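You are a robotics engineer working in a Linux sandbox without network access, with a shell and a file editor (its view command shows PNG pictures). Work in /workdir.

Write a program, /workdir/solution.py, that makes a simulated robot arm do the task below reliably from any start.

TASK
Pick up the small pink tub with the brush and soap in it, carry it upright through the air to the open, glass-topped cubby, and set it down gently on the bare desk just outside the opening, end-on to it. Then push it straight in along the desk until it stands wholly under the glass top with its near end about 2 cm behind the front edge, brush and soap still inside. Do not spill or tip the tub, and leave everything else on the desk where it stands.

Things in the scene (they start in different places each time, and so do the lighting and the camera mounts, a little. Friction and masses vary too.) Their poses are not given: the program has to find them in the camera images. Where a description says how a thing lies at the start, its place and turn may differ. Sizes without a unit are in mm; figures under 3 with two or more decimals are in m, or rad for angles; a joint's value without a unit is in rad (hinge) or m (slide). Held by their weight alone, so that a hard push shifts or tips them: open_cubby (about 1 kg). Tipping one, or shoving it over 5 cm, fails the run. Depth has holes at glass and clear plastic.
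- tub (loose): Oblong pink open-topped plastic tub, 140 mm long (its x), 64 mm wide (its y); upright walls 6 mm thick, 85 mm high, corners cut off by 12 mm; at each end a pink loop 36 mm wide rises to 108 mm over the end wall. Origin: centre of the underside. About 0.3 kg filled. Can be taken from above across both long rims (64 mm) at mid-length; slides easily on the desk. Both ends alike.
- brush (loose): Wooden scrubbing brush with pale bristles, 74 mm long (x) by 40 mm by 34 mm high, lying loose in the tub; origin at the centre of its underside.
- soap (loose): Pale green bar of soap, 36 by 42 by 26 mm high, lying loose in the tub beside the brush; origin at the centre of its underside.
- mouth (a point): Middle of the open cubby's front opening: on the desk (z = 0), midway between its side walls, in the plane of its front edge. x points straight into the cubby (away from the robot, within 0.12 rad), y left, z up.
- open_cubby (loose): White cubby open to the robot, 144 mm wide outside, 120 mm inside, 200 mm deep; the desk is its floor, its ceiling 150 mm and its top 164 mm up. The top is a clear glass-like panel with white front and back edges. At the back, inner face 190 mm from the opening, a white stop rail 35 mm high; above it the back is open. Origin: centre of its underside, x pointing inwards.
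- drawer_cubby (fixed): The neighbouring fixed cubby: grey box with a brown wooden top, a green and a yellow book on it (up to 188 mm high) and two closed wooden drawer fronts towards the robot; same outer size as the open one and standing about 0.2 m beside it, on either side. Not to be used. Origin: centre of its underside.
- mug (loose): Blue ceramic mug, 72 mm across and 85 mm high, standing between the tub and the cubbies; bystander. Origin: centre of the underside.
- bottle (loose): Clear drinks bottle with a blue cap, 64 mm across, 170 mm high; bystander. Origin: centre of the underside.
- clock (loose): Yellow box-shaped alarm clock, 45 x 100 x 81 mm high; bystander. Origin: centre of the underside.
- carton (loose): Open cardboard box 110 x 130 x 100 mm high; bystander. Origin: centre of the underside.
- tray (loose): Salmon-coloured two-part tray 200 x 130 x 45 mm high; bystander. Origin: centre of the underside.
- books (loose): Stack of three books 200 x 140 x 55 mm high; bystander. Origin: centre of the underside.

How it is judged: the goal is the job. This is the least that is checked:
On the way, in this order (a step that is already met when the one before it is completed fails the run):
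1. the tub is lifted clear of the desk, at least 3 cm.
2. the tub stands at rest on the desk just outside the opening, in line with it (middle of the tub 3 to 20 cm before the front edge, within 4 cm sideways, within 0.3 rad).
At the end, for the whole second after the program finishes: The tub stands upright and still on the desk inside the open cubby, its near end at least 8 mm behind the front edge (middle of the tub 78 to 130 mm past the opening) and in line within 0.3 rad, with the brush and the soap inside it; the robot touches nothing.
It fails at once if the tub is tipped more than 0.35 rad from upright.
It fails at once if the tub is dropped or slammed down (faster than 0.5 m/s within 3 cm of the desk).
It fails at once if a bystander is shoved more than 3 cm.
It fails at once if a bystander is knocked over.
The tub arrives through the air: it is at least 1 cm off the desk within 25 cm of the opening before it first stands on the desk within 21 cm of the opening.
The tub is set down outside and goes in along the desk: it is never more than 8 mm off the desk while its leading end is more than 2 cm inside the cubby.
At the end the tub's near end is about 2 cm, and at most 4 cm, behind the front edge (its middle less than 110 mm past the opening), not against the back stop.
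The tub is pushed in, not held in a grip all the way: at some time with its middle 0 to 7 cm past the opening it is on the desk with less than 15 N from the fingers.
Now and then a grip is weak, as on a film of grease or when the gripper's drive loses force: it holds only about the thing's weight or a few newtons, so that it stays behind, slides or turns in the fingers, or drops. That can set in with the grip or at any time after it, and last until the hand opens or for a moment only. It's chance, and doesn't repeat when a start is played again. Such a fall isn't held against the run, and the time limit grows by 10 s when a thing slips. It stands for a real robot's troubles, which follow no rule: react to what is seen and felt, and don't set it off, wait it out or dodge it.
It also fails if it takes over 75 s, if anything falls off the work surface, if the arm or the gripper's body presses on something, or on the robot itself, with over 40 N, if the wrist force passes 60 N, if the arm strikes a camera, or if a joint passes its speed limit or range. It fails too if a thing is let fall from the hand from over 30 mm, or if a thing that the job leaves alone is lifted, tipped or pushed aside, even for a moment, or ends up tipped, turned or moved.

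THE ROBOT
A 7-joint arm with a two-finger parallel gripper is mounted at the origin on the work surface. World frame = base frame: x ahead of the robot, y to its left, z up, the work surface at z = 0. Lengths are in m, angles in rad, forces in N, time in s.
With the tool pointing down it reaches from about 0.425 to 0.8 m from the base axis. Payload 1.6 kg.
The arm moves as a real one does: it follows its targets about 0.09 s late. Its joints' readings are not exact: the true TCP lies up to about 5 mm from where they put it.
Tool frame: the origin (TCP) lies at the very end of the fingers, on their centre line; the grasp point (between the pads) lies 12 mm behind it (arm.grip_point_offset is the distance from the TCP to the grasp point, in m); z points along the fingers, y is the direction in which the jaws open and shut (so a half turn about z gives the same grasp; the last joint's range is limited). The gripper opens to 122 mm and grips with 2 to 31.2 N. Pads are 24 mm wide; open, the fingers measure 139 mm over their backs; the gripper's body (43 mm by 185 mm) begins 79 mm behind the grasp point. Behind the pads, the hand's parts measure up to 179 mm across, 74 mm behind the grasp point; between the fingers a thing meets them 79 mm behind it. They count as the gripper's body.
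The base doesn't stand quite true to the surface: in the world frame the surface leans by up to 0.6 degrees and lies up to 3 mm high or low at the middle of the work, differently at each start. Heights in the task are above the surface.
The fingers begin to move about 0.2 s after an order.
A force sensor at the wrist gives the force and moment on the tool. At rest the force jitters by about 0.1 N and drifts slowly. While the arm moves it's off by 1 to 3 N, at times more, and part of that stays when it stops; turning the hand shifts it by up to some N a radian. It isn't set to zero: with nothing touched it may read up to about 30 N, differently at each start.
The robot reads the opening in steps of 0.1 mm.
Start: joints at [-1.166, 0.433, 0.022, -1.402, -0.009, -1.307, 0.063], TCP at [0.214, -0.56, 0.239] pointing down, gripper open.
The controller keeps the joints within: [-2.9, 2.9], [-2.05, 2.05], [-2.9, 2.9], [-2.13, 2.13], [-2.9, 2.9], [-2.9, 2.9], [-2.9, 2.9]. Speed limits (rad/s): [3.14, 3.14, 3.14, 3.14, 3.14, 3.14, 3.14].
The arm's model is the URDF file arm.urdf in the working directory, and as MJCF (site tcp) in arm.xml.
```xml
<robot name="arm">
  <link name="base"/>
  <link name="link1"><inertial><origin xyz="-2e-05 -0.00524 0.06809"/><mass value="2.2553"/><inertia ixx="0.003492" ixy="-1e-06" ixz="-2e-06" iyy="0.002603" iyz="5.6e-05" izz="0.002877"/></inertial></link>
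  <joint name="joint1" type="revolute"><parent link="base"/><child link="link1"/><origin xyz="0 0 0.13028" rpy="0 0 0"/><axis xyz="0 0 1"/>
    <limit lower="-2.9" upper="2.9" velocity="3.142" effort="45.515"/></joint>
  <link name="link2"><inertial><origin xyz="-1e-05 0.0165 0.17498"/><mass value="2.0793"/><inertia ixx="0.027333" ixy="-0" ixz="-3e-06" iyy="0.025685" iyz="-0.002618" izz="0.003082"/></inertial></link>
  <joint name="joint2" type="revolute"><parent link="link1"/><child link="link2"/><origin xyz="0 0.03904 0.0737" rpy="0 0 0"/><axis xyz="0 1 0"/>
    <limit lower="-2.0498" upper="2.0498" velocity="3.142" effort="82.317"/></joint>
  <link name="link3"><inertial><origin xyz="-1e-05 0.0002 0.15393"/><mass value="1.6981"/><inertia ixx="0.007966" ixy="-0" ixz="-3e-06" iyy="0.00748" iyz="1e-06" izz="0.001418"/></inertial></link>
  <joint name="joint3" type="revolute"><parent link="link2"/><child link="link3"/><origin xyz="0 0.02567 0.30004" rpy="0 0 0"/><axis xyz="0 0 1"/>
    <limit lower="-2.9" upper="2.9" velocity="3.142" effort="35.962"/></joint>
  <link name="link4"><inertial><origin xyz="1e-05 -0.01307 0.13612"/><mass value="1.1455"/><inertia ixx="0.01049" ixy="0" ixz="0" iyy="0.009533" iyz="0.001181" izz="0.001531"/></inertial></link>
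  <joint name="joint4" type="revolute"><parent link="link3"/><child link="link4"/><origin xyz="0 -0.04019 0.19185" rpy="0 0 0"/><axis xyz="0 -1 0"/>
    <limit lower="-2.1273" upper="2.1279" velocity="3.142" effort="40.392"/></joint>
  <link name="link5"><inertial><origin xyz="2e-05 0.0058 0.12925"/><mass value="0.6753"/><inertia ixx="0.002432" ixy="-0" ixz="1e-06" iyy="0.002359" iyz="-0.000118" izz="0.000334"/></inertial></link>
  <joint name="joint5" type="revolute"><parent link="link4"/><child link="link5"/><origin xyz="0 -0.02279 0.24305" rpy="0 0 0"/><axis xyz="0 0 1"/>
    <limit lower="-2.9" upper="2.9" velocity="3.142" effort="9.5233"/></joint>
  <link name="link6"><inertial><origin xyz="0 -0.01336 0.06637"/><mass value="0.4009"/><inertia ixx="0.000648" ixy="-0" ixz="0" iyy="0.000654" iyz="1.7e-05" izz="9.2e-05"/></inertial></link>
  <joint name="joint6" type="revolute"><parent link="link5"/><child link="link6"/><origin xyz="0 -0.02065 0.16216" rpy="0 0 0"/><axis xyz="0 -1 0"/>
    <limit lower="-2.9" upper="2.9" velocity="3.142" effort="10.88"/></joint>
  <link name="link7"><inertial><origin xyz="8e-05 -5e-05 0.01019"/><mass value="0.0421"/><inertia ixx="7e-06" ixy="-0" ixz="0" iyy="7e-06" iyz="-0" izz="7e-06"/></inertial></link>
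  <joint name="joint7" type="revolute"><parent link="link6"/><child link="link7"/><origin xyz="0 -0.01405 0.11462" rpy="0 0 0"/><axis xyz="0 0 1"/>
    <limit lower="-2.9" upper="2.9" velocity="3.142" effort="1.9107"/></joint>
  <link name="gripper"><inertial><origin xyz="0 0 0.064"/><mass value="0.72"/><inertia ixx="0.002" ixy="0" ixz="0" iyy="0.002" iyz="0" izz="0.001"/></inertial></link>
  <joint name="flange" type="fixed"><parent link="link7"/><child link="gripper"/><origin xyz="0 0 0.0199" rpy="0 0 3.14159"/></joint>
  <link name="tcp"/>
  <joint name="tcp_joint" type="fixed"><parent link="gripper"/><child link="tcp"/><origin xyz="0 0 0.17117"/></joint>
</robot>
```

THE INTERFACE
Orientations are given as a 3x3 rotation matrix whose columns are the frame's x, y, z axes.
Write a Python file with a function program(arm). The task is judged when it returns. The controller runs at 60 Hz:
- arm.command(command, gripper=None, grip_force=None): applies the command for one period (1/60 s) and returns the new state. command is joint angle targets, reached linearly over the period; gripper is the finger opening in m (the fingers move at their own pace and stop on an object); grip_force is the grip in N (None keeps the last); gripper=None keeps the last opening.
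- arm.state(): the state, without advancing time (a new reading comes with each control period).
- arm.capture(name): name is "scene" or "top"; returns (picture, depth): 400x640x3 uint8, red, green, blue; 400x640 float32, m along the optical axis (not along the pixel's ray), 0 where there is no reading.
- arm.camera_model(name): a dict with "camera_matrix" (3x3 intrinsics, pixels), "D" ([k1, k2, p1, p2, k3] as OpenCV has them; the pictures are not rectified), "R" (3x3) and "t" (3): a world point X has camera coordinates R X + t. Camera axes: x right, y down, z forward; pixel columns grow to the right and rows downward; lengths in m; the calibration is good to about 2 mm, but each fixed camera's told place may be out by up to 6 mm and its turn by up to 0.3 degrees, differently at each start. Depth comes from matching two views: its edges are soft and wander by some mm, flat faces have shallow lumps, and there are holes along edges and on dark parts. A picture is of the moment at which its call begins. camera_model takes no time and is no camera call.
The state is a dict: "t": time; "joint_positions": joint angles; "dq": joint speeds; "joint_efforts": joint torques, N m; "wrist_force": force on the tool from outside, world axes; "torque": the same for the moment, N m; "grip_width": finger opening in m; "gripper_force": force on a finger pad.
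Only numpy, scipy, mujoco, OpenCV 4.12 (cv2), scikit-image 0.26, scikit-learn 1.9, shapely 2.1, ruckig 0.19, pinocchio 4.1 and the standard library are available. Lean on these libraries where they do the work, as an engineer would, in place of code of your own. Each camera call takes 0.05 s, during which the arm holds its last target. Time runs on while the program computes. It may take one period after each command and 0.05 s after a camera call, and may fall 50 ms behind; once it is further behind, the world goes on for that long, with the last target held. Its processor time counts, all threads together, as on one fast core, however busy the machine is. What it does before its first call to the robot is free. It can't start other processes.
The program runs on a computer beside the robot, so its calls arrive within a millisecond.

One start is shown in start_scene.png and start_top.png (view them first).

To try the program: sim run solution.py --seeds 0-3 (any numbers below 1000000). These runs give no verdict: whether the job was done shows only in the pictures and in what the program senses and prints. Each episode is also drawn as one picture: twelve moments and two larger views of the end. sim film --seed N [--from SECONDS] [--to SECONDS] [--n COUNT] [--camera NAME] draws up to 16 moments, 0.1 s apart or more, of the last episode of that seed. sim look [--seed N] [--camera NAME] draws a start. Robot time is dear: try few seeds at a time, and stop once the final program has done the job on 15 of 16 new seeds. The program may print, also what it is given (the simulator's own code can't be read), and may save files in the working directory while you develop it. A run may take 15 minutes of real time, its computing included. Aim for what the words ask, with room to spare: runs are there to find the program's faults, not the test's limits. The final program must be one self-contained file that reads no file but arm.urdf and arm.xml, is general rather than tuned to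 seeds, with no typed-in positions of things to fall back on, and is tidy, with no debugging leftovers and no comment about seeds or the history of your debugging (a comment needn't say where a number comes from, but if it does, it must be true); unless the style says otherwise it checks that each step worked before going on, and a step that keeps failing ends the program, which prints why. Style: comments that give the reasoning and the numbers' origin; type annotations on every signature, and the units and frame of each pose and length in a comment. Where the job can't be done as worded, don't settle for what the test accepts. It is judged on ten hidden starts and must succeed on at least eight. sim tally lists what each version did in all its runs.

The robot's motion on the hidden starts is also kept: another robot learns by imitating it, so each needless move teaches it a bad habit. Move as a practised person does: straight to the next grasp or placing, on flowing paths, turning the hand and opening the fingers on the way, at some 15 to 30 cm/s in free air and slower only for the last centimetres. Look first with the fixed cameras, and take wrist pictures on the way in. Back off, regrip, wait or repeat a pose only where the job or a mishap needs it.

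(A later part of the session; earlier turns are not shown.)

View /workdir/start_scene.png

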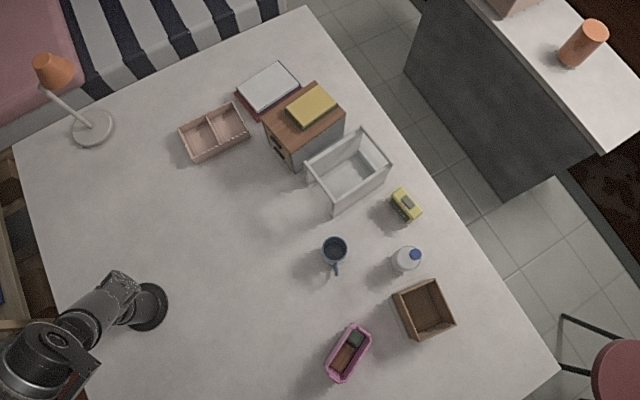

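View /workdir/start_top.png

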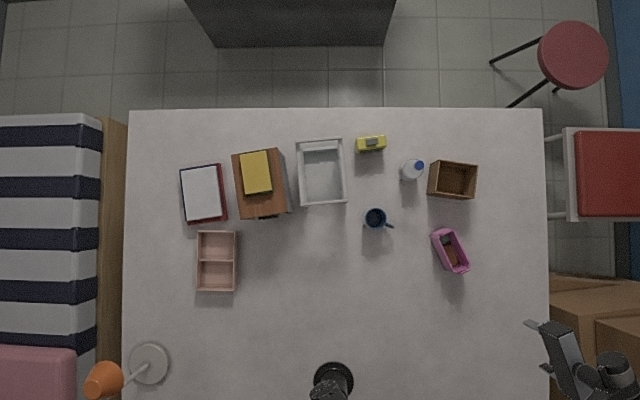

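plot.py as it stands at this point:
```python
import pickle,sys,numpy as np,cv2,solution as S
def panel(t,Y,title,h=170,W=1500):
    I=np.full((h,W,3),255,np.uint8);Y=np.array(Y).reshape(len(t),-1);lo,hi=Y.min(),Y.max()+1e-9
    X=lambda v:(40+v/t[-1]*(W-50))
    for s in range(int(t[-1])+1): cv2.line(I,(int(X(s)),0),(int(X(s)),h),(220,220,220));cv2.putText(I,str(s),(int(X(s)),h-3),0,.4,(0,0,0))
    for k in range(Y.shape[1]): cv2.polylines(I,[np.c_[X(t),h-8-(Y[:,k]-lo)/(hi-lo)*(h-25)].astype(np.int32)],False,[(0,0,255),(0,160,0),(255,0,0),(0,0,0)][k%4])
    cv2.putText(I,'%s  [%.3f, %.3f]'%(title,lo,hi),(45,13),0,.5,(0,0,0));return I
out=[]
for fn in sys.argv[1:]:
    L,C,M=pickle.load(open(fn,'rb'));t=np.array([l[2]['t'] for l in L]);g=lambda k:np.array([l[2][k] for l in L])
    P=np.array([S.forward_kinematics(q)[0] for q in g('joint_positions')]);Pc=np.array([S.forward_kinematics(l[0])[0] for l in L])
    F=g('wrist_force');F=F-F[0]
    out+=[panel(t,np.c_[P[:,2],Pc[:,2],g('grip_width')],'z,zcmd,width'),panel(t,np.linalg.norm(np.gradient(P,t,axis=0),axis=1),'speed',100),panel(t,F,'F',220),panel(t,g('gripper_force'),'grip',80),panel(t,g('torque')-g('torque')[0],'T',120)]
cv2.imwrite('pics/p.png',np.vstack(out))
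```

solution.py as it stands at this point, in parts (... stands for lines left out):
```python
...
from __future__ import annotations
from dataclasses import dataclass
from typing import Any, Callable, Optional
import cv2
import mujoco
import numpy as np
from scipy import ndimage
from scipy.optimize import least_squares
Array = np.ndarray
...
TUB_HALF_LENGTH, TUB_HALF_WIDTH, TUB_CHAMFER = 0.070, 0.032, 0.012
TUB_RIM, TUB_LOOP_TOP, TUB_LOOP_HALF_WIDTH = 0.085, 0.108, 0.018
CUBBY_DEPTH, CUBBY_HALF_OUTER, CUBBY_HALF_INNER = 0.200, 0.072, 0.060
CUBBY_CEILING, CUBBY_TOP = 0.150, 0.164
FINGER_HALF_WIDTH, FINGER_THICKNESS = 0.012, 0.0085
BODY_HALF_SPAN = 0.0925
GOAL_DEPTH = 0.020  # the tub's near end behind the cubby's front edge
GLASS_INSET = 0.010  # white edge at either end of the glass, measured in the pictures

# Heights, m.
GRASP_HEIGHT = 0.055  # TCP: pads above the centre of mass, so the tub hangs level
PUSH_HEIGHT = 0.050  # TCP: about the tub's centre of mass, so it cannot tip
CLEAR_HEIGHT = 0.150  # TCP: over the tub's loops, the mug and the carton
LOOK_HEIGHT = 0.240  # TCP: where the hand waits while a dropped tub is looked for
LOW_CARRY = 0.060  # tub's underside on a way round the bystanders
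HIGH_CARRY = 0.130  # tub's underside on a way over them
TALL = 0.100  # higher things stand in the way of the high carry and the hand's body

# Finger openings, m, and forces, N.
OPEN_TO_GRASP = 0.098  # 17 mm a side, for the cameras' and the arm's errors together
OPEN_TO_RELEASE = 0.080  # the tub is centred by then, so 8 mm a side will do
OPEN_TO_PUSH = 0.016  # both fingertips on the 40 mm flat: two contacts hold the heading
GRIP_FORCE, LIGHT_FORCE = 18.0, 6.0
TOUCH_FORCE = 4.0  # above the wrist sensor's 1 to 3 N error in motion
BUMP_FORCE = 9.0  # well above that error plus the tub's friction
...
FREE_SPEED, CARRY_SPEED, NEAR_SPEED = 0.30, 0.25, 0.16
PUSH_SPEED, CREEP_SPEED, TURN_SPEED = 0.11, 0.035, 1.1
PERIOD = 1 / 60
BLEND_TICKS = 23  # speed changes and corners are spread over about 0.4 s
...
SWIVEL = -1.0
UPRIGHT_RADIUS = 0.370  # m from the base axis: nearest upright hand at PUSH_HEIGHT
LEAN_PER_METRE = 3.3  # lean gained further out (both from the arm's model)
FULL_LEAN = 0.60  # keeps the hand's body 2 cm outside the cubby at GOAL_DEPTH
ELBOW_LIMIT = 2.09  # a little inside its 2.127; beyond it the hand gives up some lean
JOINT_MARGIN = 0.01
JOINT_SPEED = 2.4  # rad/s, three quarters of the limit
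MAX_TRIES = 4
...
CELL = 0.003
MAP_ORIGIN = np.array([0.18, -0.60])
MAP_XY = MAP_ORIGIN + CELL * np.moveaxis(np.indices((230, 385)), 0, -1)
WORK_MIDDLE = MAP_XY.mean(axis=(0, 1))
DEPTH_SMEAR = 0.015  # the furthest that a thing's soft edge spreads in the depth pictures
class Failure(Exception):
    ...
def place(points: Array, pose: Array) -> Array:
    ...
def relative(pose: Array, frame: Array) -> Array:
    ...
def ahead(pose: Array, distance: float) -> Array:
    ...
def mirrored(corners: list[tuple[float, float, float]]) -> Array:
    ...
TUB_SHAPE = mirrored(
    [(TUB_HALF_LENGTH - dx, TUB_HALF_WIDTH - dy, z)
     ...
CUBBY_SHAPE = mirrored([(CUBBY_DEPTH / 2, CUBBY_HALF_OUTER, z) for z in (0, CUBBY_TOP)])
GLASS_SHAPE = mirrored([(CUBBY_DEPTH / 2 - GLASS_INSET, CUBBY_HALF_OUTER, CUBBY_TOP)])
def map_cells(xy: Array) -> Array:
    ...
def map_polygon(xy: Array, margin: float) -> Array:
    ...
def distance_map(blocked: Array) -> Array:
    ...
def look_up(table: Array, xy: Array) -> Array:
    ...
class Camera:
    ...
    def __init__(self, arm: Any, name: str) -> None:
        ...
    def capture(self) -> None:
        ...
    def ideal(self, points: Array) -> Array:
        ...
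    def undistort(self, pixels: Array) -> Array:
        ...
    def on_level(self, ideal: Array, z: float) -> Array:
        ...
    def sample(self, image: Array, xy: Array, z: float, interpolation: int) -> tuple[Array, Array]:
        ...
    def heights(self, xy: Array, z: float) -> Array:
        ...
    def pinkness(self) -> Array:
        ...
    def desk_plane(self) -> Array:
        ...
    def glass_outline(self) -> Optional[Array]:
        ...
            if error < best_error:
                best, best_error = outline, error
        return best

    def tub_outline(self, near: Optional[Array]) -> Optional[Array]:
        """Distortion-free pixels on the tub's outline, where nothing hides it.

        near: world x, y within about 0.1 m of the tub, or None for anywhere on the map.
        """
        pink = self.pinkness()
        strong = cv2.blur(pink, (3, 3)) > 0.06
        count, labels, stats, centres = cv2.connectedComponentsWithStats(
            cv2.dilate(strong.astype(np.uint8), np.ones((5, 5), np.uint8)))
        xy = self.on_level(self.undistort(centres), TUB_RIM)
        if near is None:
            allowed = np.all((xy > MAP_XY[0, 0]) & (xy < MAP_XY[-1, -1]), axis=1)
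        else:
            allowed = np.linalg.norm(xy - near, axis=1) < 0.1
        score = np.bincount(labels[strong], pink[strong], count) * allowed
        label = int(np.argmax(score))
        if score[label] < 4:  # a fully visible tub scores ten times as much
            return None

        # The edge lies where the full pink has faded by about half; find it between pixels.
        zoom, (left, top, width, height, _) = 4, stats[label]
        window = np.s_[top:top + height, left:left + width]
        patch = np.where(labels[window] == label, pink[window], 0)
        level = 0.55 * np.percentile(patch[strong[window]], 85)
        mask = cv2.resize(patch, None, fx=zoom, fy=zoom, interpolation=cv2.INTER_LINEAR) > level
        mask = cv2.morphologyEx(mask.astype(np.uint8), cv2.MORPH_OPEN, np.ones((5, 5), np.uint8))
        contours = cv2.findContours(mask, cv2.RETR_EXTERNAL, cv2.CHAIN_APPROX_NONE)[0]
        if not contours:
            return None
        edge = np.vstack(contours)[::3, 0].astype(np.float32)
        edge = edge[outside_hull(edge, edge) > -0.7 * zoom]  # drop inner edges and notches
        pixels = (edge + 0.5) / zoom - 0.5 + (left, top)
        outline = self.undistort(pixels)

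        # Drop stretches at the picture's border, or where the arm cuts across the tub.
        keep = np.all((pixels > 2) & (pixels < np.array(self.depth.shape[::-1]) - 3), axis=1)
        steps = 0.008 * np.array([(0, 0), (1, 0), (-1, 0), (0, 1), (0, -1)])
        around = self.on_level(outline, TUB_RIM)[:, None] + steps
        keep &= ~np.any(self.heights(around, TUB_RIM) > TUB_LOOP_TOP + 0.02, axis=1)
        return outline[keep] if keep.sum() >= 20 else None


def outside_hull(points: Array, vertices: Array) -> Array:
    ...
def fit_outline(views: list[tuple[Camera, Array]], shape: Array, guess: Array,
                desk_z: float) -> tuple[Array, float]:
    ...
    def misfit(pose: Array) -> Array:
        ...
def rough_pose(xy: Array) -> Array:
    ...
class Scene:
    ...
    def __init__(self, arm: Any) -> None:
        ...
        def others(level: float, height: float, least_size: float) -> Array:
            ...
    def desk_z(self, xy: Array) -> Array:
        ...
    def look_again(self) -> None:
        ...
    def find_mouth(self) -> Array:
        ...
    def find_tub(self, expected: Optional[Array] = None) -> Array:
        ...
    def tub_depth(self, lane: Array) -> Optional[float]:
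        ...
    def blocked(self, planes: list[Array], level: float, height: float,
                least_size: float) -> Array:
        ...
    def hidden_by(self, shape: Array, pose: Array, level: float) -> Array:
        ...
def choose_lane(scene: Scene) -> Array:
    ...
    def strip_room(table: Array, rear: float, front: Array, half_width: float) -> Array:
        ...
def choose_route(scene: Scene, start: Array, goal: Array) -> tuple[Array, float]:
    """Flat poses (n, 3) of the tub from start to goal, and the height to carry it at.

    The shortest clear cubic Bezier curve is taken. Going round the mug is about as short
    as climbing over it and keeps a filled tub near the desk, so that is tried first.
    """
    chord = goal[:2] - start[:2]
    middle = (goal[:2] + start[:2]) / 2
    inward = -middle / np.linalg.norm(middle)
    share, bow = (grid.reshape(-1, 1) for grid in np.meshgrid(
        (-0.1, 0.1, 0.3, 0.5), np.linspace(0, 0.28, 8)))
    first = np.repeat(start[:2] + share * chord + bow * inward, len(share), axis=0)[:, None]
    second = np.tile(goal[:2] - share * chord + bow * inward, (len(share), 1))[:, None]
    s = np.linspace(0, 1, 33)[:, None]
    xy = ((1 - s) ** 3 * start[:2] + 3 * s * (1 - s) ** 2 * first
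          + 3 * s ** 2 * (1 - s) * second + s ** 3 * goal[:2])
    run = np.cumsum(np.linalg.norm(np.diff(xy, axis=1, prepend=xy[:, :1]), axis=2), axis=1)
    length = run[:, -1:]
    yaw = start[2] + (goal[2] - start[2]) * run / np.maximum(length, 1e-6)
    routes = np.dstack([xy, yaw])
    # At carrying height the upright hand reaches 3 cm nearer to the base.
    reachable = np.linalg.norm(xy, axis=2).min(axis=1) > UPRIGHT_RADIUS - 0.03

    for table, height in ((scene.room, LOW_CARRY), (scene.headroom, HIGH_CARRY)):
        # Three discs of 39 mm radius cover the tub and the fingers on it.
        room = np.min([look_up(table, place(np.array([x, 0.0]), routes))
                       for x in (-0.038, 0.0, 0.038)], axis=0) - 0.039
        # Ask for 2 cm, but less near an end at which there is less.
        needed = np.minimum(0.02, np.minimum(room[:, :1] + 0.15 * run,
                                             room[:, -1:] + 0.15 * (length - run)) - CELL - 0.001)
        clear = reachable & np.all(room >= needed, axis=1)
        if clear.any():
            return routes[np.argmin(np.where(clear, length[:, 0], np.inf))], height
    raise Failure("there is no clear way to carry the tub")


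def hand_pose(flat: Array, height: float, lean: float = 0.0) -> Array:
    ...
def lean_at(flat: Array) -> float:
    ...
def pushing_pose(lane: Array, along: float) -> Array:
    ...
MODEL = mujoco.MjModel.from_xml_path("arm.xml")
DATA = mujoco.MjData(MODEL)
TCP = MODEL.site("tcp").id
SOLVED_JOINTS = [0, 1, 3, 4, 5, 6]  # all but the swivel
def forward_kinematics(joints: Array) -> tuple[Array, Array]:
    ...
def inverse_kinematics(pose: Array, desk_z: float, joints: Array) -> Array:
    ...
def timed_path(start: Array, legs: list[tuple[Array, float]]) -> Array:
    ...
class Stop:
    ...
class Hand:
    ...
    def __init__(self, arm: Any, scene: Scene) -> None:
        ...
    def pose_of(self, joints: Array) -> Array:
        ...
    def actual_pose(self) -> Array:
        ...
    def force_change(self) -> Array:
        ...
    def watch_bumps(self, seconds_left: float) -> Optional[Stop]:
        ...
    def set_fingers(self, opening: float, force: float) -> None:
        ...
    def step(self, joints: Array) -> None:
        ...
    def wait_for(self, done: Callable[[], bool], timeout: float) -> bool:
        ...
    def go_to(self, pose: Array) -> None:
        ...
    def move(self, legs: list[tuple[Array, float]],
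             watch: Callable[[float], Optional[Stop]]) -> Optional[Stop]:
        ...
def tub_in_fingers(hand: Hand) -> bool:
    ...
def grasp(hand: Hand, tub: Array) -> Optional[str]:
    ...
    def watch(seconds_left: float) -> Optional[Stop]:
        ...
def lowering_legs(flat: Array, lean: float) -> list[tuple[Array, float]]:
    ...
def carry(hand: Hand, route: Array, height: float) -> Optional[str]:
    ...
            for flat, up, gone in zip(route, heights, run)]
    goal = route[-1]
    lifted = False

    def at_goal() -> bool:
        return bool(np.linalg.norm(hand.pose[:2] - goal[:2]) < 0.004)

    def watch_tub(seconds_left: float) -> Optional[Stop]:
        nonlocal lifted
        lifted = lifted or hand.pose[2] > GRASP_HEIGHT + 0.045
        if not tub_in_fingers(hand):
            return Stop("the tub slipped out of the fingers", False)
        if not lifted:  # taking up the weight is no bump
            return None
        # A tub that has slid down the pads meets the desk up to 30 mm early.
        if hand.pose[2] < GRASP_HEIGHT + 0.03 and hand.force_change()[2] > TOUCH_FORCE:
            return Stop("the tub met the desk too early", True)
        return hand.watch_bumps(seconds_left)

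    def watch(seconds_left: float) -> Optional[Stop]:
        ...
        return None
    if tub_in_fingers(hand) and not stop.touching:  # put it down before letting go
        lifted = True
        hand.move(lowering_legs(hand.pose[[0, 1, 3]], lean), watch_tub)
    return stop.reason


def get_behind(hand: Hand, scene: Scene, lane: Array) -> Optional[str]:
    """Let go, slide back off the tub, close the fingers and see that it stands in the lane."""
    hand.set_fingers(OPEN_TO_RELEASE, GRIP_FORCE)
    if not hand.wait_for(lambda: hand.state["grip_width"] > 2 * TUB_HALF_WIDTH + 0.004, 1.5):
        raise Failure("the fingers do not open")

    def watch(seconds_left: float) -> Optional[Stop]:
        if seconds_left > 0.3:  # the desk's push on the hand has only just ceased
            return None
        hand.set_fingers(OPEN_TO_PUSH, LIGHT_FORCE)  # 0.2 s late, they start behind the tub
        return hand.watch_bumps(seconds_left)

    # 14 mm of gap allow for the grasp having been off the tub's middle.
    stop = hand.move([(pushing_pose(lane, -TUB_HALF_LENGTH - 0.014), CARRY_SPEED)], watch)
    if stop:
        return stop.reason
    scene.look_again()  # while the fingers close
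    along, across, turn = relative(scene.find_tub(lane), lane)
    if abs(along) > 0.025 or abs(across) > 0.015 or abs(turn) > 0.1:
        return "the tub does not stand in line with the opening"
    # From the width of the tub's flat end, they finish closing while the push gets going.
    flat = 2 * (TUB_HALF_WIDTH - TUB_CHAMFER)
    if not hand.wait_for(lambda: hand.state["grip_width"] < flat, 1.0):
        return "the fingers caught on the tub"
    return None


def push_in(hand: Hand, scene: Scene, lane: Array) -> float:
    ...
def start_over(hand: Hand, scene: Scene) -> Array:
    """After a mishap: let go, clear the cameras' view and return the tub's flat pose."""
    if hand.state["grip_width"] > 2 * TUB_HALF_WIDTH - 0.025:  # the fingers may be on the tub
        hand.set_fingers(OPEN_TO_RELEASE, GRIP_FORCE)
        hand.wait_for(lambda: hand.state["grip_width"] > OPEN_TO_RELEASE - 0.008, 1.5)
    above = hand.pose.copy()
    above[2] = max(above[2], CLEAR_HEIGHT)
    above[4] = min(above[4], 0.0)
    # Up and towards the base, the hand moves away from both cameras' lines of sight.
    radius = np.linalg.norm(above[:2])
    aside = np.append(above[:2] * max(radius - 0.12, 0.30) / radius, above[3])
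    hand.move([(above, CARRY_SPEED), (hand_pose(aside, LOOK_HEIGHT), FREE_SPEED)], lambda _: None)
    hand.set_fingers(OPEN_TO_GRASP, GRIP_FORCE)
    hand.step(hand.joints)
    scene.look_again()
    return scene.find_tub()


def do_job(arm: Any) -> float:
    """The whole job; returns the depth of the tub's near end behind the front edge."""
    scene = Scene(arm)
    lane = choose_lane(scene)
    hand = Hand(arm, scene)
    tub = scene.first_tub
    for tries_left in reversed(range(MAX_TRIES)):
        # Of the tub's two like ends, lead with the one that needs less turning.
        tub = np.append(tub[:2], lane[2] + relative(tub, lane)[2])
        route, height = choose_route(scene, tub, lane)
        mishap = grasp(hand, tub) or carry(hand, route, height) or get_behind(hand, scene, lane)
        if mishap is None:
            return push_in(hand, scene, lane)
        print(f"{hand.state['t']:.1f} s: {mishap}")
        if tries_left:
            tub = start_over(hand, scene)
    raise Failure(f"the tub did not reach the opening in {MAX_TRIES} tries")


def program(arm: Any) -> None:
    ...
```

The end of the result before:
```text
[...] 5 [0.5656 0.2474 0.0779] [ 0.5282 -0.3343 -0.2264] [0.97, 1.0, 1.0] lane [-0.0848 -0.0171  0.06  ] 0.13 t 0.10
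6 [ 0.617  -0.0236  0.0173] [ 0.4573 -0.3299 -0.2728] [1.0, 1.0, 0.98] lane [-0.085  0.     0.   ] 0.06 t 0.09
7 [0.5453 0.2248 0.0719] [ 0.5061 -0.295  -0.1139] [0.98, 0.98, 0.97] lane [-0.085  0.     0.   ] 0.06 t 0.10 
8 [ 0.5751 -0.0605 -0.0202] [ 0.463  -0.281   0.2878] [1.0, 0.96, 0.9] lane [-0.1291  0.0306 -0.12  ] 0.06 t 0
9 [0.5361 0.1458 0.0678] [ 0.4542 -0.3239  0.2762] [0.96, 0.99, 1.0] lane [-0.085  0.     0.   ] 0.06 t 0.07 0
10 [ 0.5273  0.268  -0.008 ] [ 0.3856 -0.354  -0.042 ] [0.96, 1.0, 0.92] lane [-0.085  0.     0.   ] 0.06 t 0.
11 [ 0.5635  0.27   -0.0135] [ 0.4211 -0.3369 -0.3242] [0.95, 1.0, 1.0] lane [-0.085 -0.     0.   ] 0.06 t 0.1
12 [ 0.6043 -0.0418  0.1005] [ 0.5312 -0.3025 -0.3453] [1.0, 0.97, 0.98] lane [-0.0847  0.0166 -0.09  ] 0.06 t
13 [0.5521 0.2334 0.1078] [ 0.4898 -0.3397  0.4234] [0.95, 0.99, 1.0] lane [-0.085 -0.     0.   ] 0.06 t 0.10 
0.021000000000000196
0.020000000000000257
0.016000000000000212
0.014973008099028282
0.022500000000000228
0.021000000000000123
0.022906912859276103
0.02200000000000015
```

```bash
cd /workdir; python - <<'E'
s=open('solution.py').read()
def rep(a,b):
    global s
    assert s.count(a)==1,(a,s.count(a));s=s.replace(a,b)
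a=s.index("    above = hand.pose.copy()");b=s.index("def do_job")
s=s[:a]+'''    left_at = hand.pose[[0, 1, 3]]
    # 12 cm towards the base, or failing that round to the left, where the arm is already,
    # takes the hand out of the cameras' lines of sight.
    radius = np.hypot(left_at[0], left_at[1])
    new_radius = max(radius - 0.12, UPRIGHT_RADIUS - 0.015)
    bearing = np.arctan2(left_at[1], left_at[0]) + (0.12 - (radius - new_radius)) / new_radius
    aside = np.array([new_radius * np.cos(bearing), new_radius * np.sin(bearing), left_at[2]])
    hand.move([(hand_pose(left_at, max(hand.pose[2], CLEAR_HEIGHT)), CARRY_SPEED),
               (hand_pose(aside, LOOK_HEIGHT), FREE_SPEED)], lambda _: None)
    hand.set_fingers(OPEN_TO_GRASP, GRIP_FORCE)
    hand.step(hand.joints)  # the fingers open while the pictures are taken
    scene.look_again()
    return scene.find_tub(left_at)


'''+s[b:]
rep("LOOK_HEIGHT = 0.240","LOOK_HEIGHT = 0.210")
rep("within about 0.1 m of the tub","within 0.25 m of the tub");rep("axis=1) < 0.1\n","axis=1) < 0.25\n")
rep("reaches 3 cm nearer to the base.\n    reachable = np.linalg.norm(xy, axis=2).min(axis=1) > UPRIGHT_RADIUS - 0.03","reaches 35 mm nearer to the base.\n    reachable = np.linalg.norm(xy, axis=2).min(axis=1) > UPRIGHT_RADIUS - 0.035")
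a=s.index("    def watch_tub(");b=s.index("def get_behind")
s=s[:a]+'''    def near_desk() -> bool:
        # A tub that has slid down the pads meets the desk up to 30 mm early.
        return bool(hand.pose[2] < GRASP_HEIGHT + 0.03)

    def watch_tub(seconds_left: float) -> Optional[Stop]:
        nonlocal lifted
        lifted = lifted or hand.pose[2] > GRASP_HEIGHT + 0.045
        if not tub_in_fingers(hand):
            return Stop("the tub slipped out of the fingers", False)
        if not lifted:  # taking up the weight is no bump
            return None
        if near_desk() and hand.force_change()[2] > TOUCH_FORCE:
            return Stop("the tub met the desk too early", True)
        return hand.watch_bumps(seconds_left)

    def watch(seconds_left: float) -> Optional[Stop]:
        stop = watch_tub(seconds_left)
        weak = hand.state["gripper_force"] < 0.4 * GRIP_FORCE
        # A failing grip is renewed on the spot, but only the low route has bare desk below.
        if stop is None and weak and height == LOW_CARRY and not at_goal():
            return Stop("the grip went weak", False)
        return stop

    stop = hand.move(legs + lowering_legs(goal, lean), watch)
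    # The creep ends below the desk, so even unfelt, as in a weak grip, the tub is down.
    standing = stop is None or (stop.touching and near_desk())
    if standing and at_goal():
        return None
    if tub_in_fingers(hand) and not standing:  # put it down before letting go
        lifted = True
        hand.move(lowering_legs(hand.pose[[0, 1, 3]], lean), watch_tub)
        if tub_in_fingers(hand) and not near_desk():
            raise Failure(f"{stop.reason}, and the tub cannot be put down here")
    return stop.reason


'''+s[b:]
open('solution.py','w').write(s)
E
cat > inj.py <<'E'

_cmd=_Log.command
def _inj(s,c,gripper=None,grip_force=None):
    st=s.a.state();d=s.__dict__
    if 'mode' not in d: d['mode']=MODES[int(abs(s.M['top']['t'][0])*1e6)%len(MODES)];print('MODE',d['mode'])
    if 't0' not in d and st['gripper_force']>10: d['t0']=st['t']
    if 't0' in d and not d.get('over'):
        if gripper>.07: d['over']=True
        else:
            kind,a,b=d['mode'];t=st['t']-d['t0']
            if a<=t<b:
                if kind=='weak': grip_force=2
                else: gripper=.0665
                
            if kind=='grease': 
                r=dict(_cmd(s,c,gripper,grip_force))
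                if t>a: r['gripper_force']=18.
                return r
    return _cmd(s,c,gripper,grip_force)
_Log.command=_inj
E
mk(){ (cat solution.py wrap_tail.py; echo "MODES=[$1]"; cat inj.py) > dbg.py; }
: > log.txt
mk "('weak',1.0,99)"; sim run dbg.py --seeds 10 | tee -a log.txt
mk "('grease',0.9,1.3)"; sim run dbg.py --seeds 1 | tee -a log.txt
mk "('grease',0.0,0.7)"; sim run dbg.py --seeds 11 | tee -a log.txt
mk "('grease',1.2,1.26)"; sim run dbg.py --seeds 12 | tee -a log.txt
python plot.py $(grep -o 'data/r.*pkl' log.txt | head -2)
```

View /workdir/pics/p.png

```text
seed 10: ran (16.0 s, 0.13 s of it while the program computed)
  peaks (forces smoothed over 0.04 s; joint_speed as a share of its limit): {'wrist_N': 8.38, 'joint_speed': 0.37}
  printed:
    tub [ 0.5313 -0.3025 -0.3472] 
    mouth [ 0.604 -0.042  0.101] lane [-0.085  0.017 -0.09 ] h 0.06
    MODE ('weak', 1.0, 99)
    5.0 s: the grip went weak
    tub [ 0.4179 -0.1807 -0.1775] ('rel lane', array([-0.0003,  0.0031,  0.0126]))
    mouth [ 0.604 -0.042  0.101] lane [-0.085  0.017 -0.09 ] h 0.06
    tub [ 0.5193 -0.0301  0.0222] ('rel lane', array([0.0009, 0.0036, 0.0115]))
    depth [0.0249, 0.0189]
    done: the tub's near end is 22 mm behind the front edge
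    data/r1799216500136.pkl
seed 10 drawn, picture: /workdir/pics/film_26_10.png
1 run
seed 1: ran (7.42 s, 0.23 s of it while the program computed)
  peaks (forces smoothed over 0.04 s; joint_speed as a share of its limit): {'wrist_N': 4.61, 'joint_speed': 0.38}
  printed:
    tub [ 0.4988 -0.3406  0.4528] 
    mouth [ 0.555 -0.052 -0.012] lane [-0.085  0.003  0.   ] h 0.06
    MODE ('grease', 0.9, 1.3)
    4.7 s: the tub slipped out of the fingers
    stopped: the tub's outline is not that of a tub standing upright
    data/r1799216525675.pkl
seed 1 drawn, picture: /workdir/pics/film_27_1.png
1 run
seed 11: ran (16.21 s, 0.19 s of it while the program computed)
  peaks (forces smoothed over 0.04 s; joint_speed as a share of its limit): {'wrist_N': 5.0, 'joint_speed': 0.43}
  printed:
    tub [ 0.3856 -0.354  -0.0421] 
    mouth [ 0.527  0.269 -0.013] lane [-0.085 -0.     0.   ] h 0.06
    MODE ('grease', 0.0, 0.7)
    3.8 s: the tub slipped out of the fingers
    tub [ 0.385  -0.3553 -0.0264] ('rel lane', array([ 0.0054, -0.1655,  0.0082]))
    mouth [ 0.527  0.269 -0.013] lane [-0.085 -0.     0.   ] h 0.06
    tub [ 4.410e-01  2.658e-01 -3.000e-04] ('rel lane', array([-0.0011, -0.0039,  0.0129]))
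    depth [0.017, 0.014]
    done: the tub's near end is 16 mm behind the front edge
    data/r1799216565410.pkl
seed 11 drawn, picture: /workdir/pics/film_28_11.png
1 run
seed 12: ran (15.42 s, 0.37 s of it while the program computed)
  peaks (forces smoothed over 0.04 s; joint_speed as a share of its limit): {'wrist_N': 4.88, 'joint_speed': 0.48}
  printed:
    tub [ 0.4211 -0.3369 -0.3233] 
    mouth [ 0.563  0.27  -0.016] lane [-0.085 -0.     0.   ] h 0.06
    MODE ('grease', 1.2, 1.26)
    4.4 s: the tub slipped out of the fingers
    tub [ 0.3906 -0.0762 -0.233 ] ('rel lane', array([-0.0096, -0.0431, -0.0607]))
    mouth [ 0.563  0.27  -0.016] lane [-0.085 -0.     0.   ] h 0.06
    tub [0.4809 0.2719 0.0216] ('rel lane', array([0.0024, 0.0001, 0.0381]))
    depth [0.023, 0.021]
    done: the tub's near end is 22 mm behind the front edge
    data/r1799216610843.pkl
seed 12 drawn, picture: /workdir/pics/film_29_12.png
1 run
```

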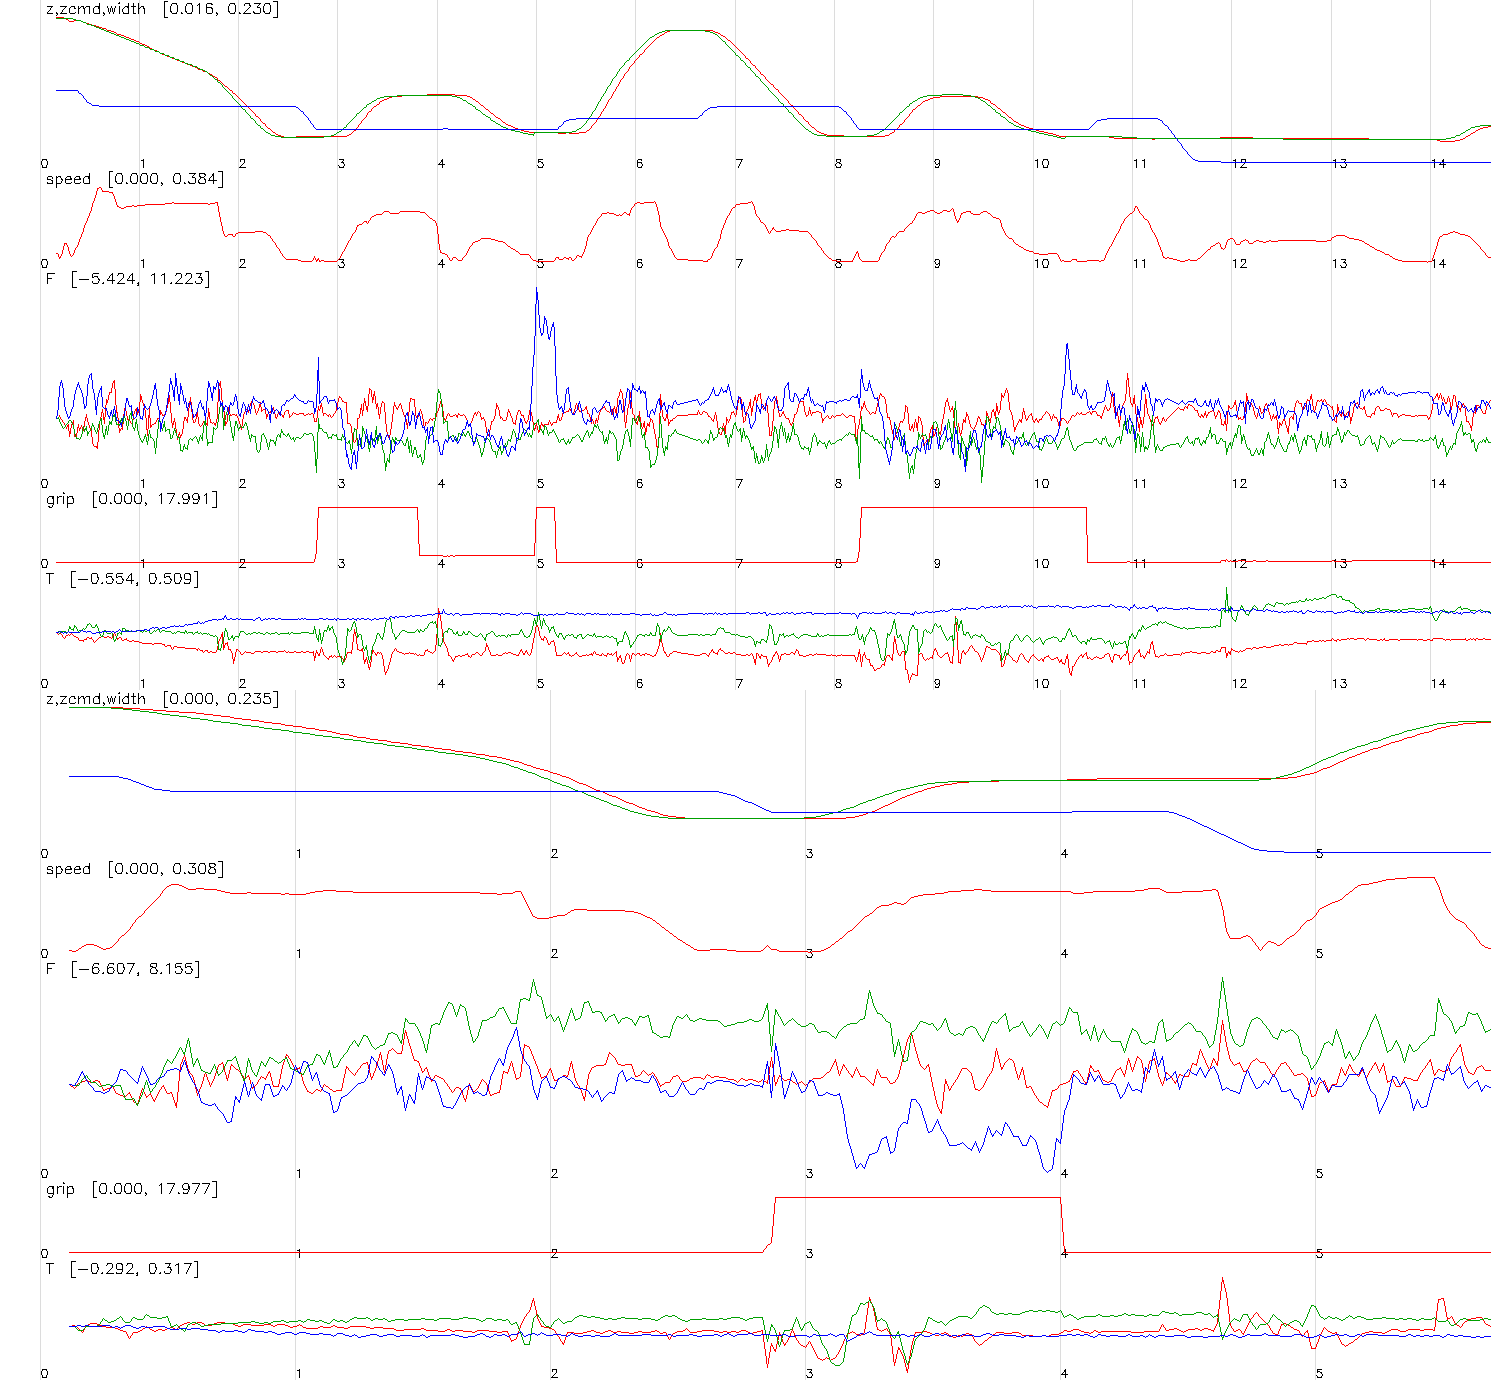

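```bash
cd /workdir; python - <<'E'
import pickle,cv2,numpy as np
L,C,M=pickle.load(open('data/r1799216525675.pkl','rb'))
cv2.imwrite('pics/d.png',cv2.resize(np.hstack([C[2][2][0][150:400,250:550],C[3][2][0][150:400,120:420]]),None,fx=2.5,fy=2.5)[...,::-1])
E
sim film --seed 1 --from 3.8 --to 5.3 --n 12 --camera scene
```

View /workdir/pics/d.png

```text
picture: /workdir/pics/part_0_1.png
```

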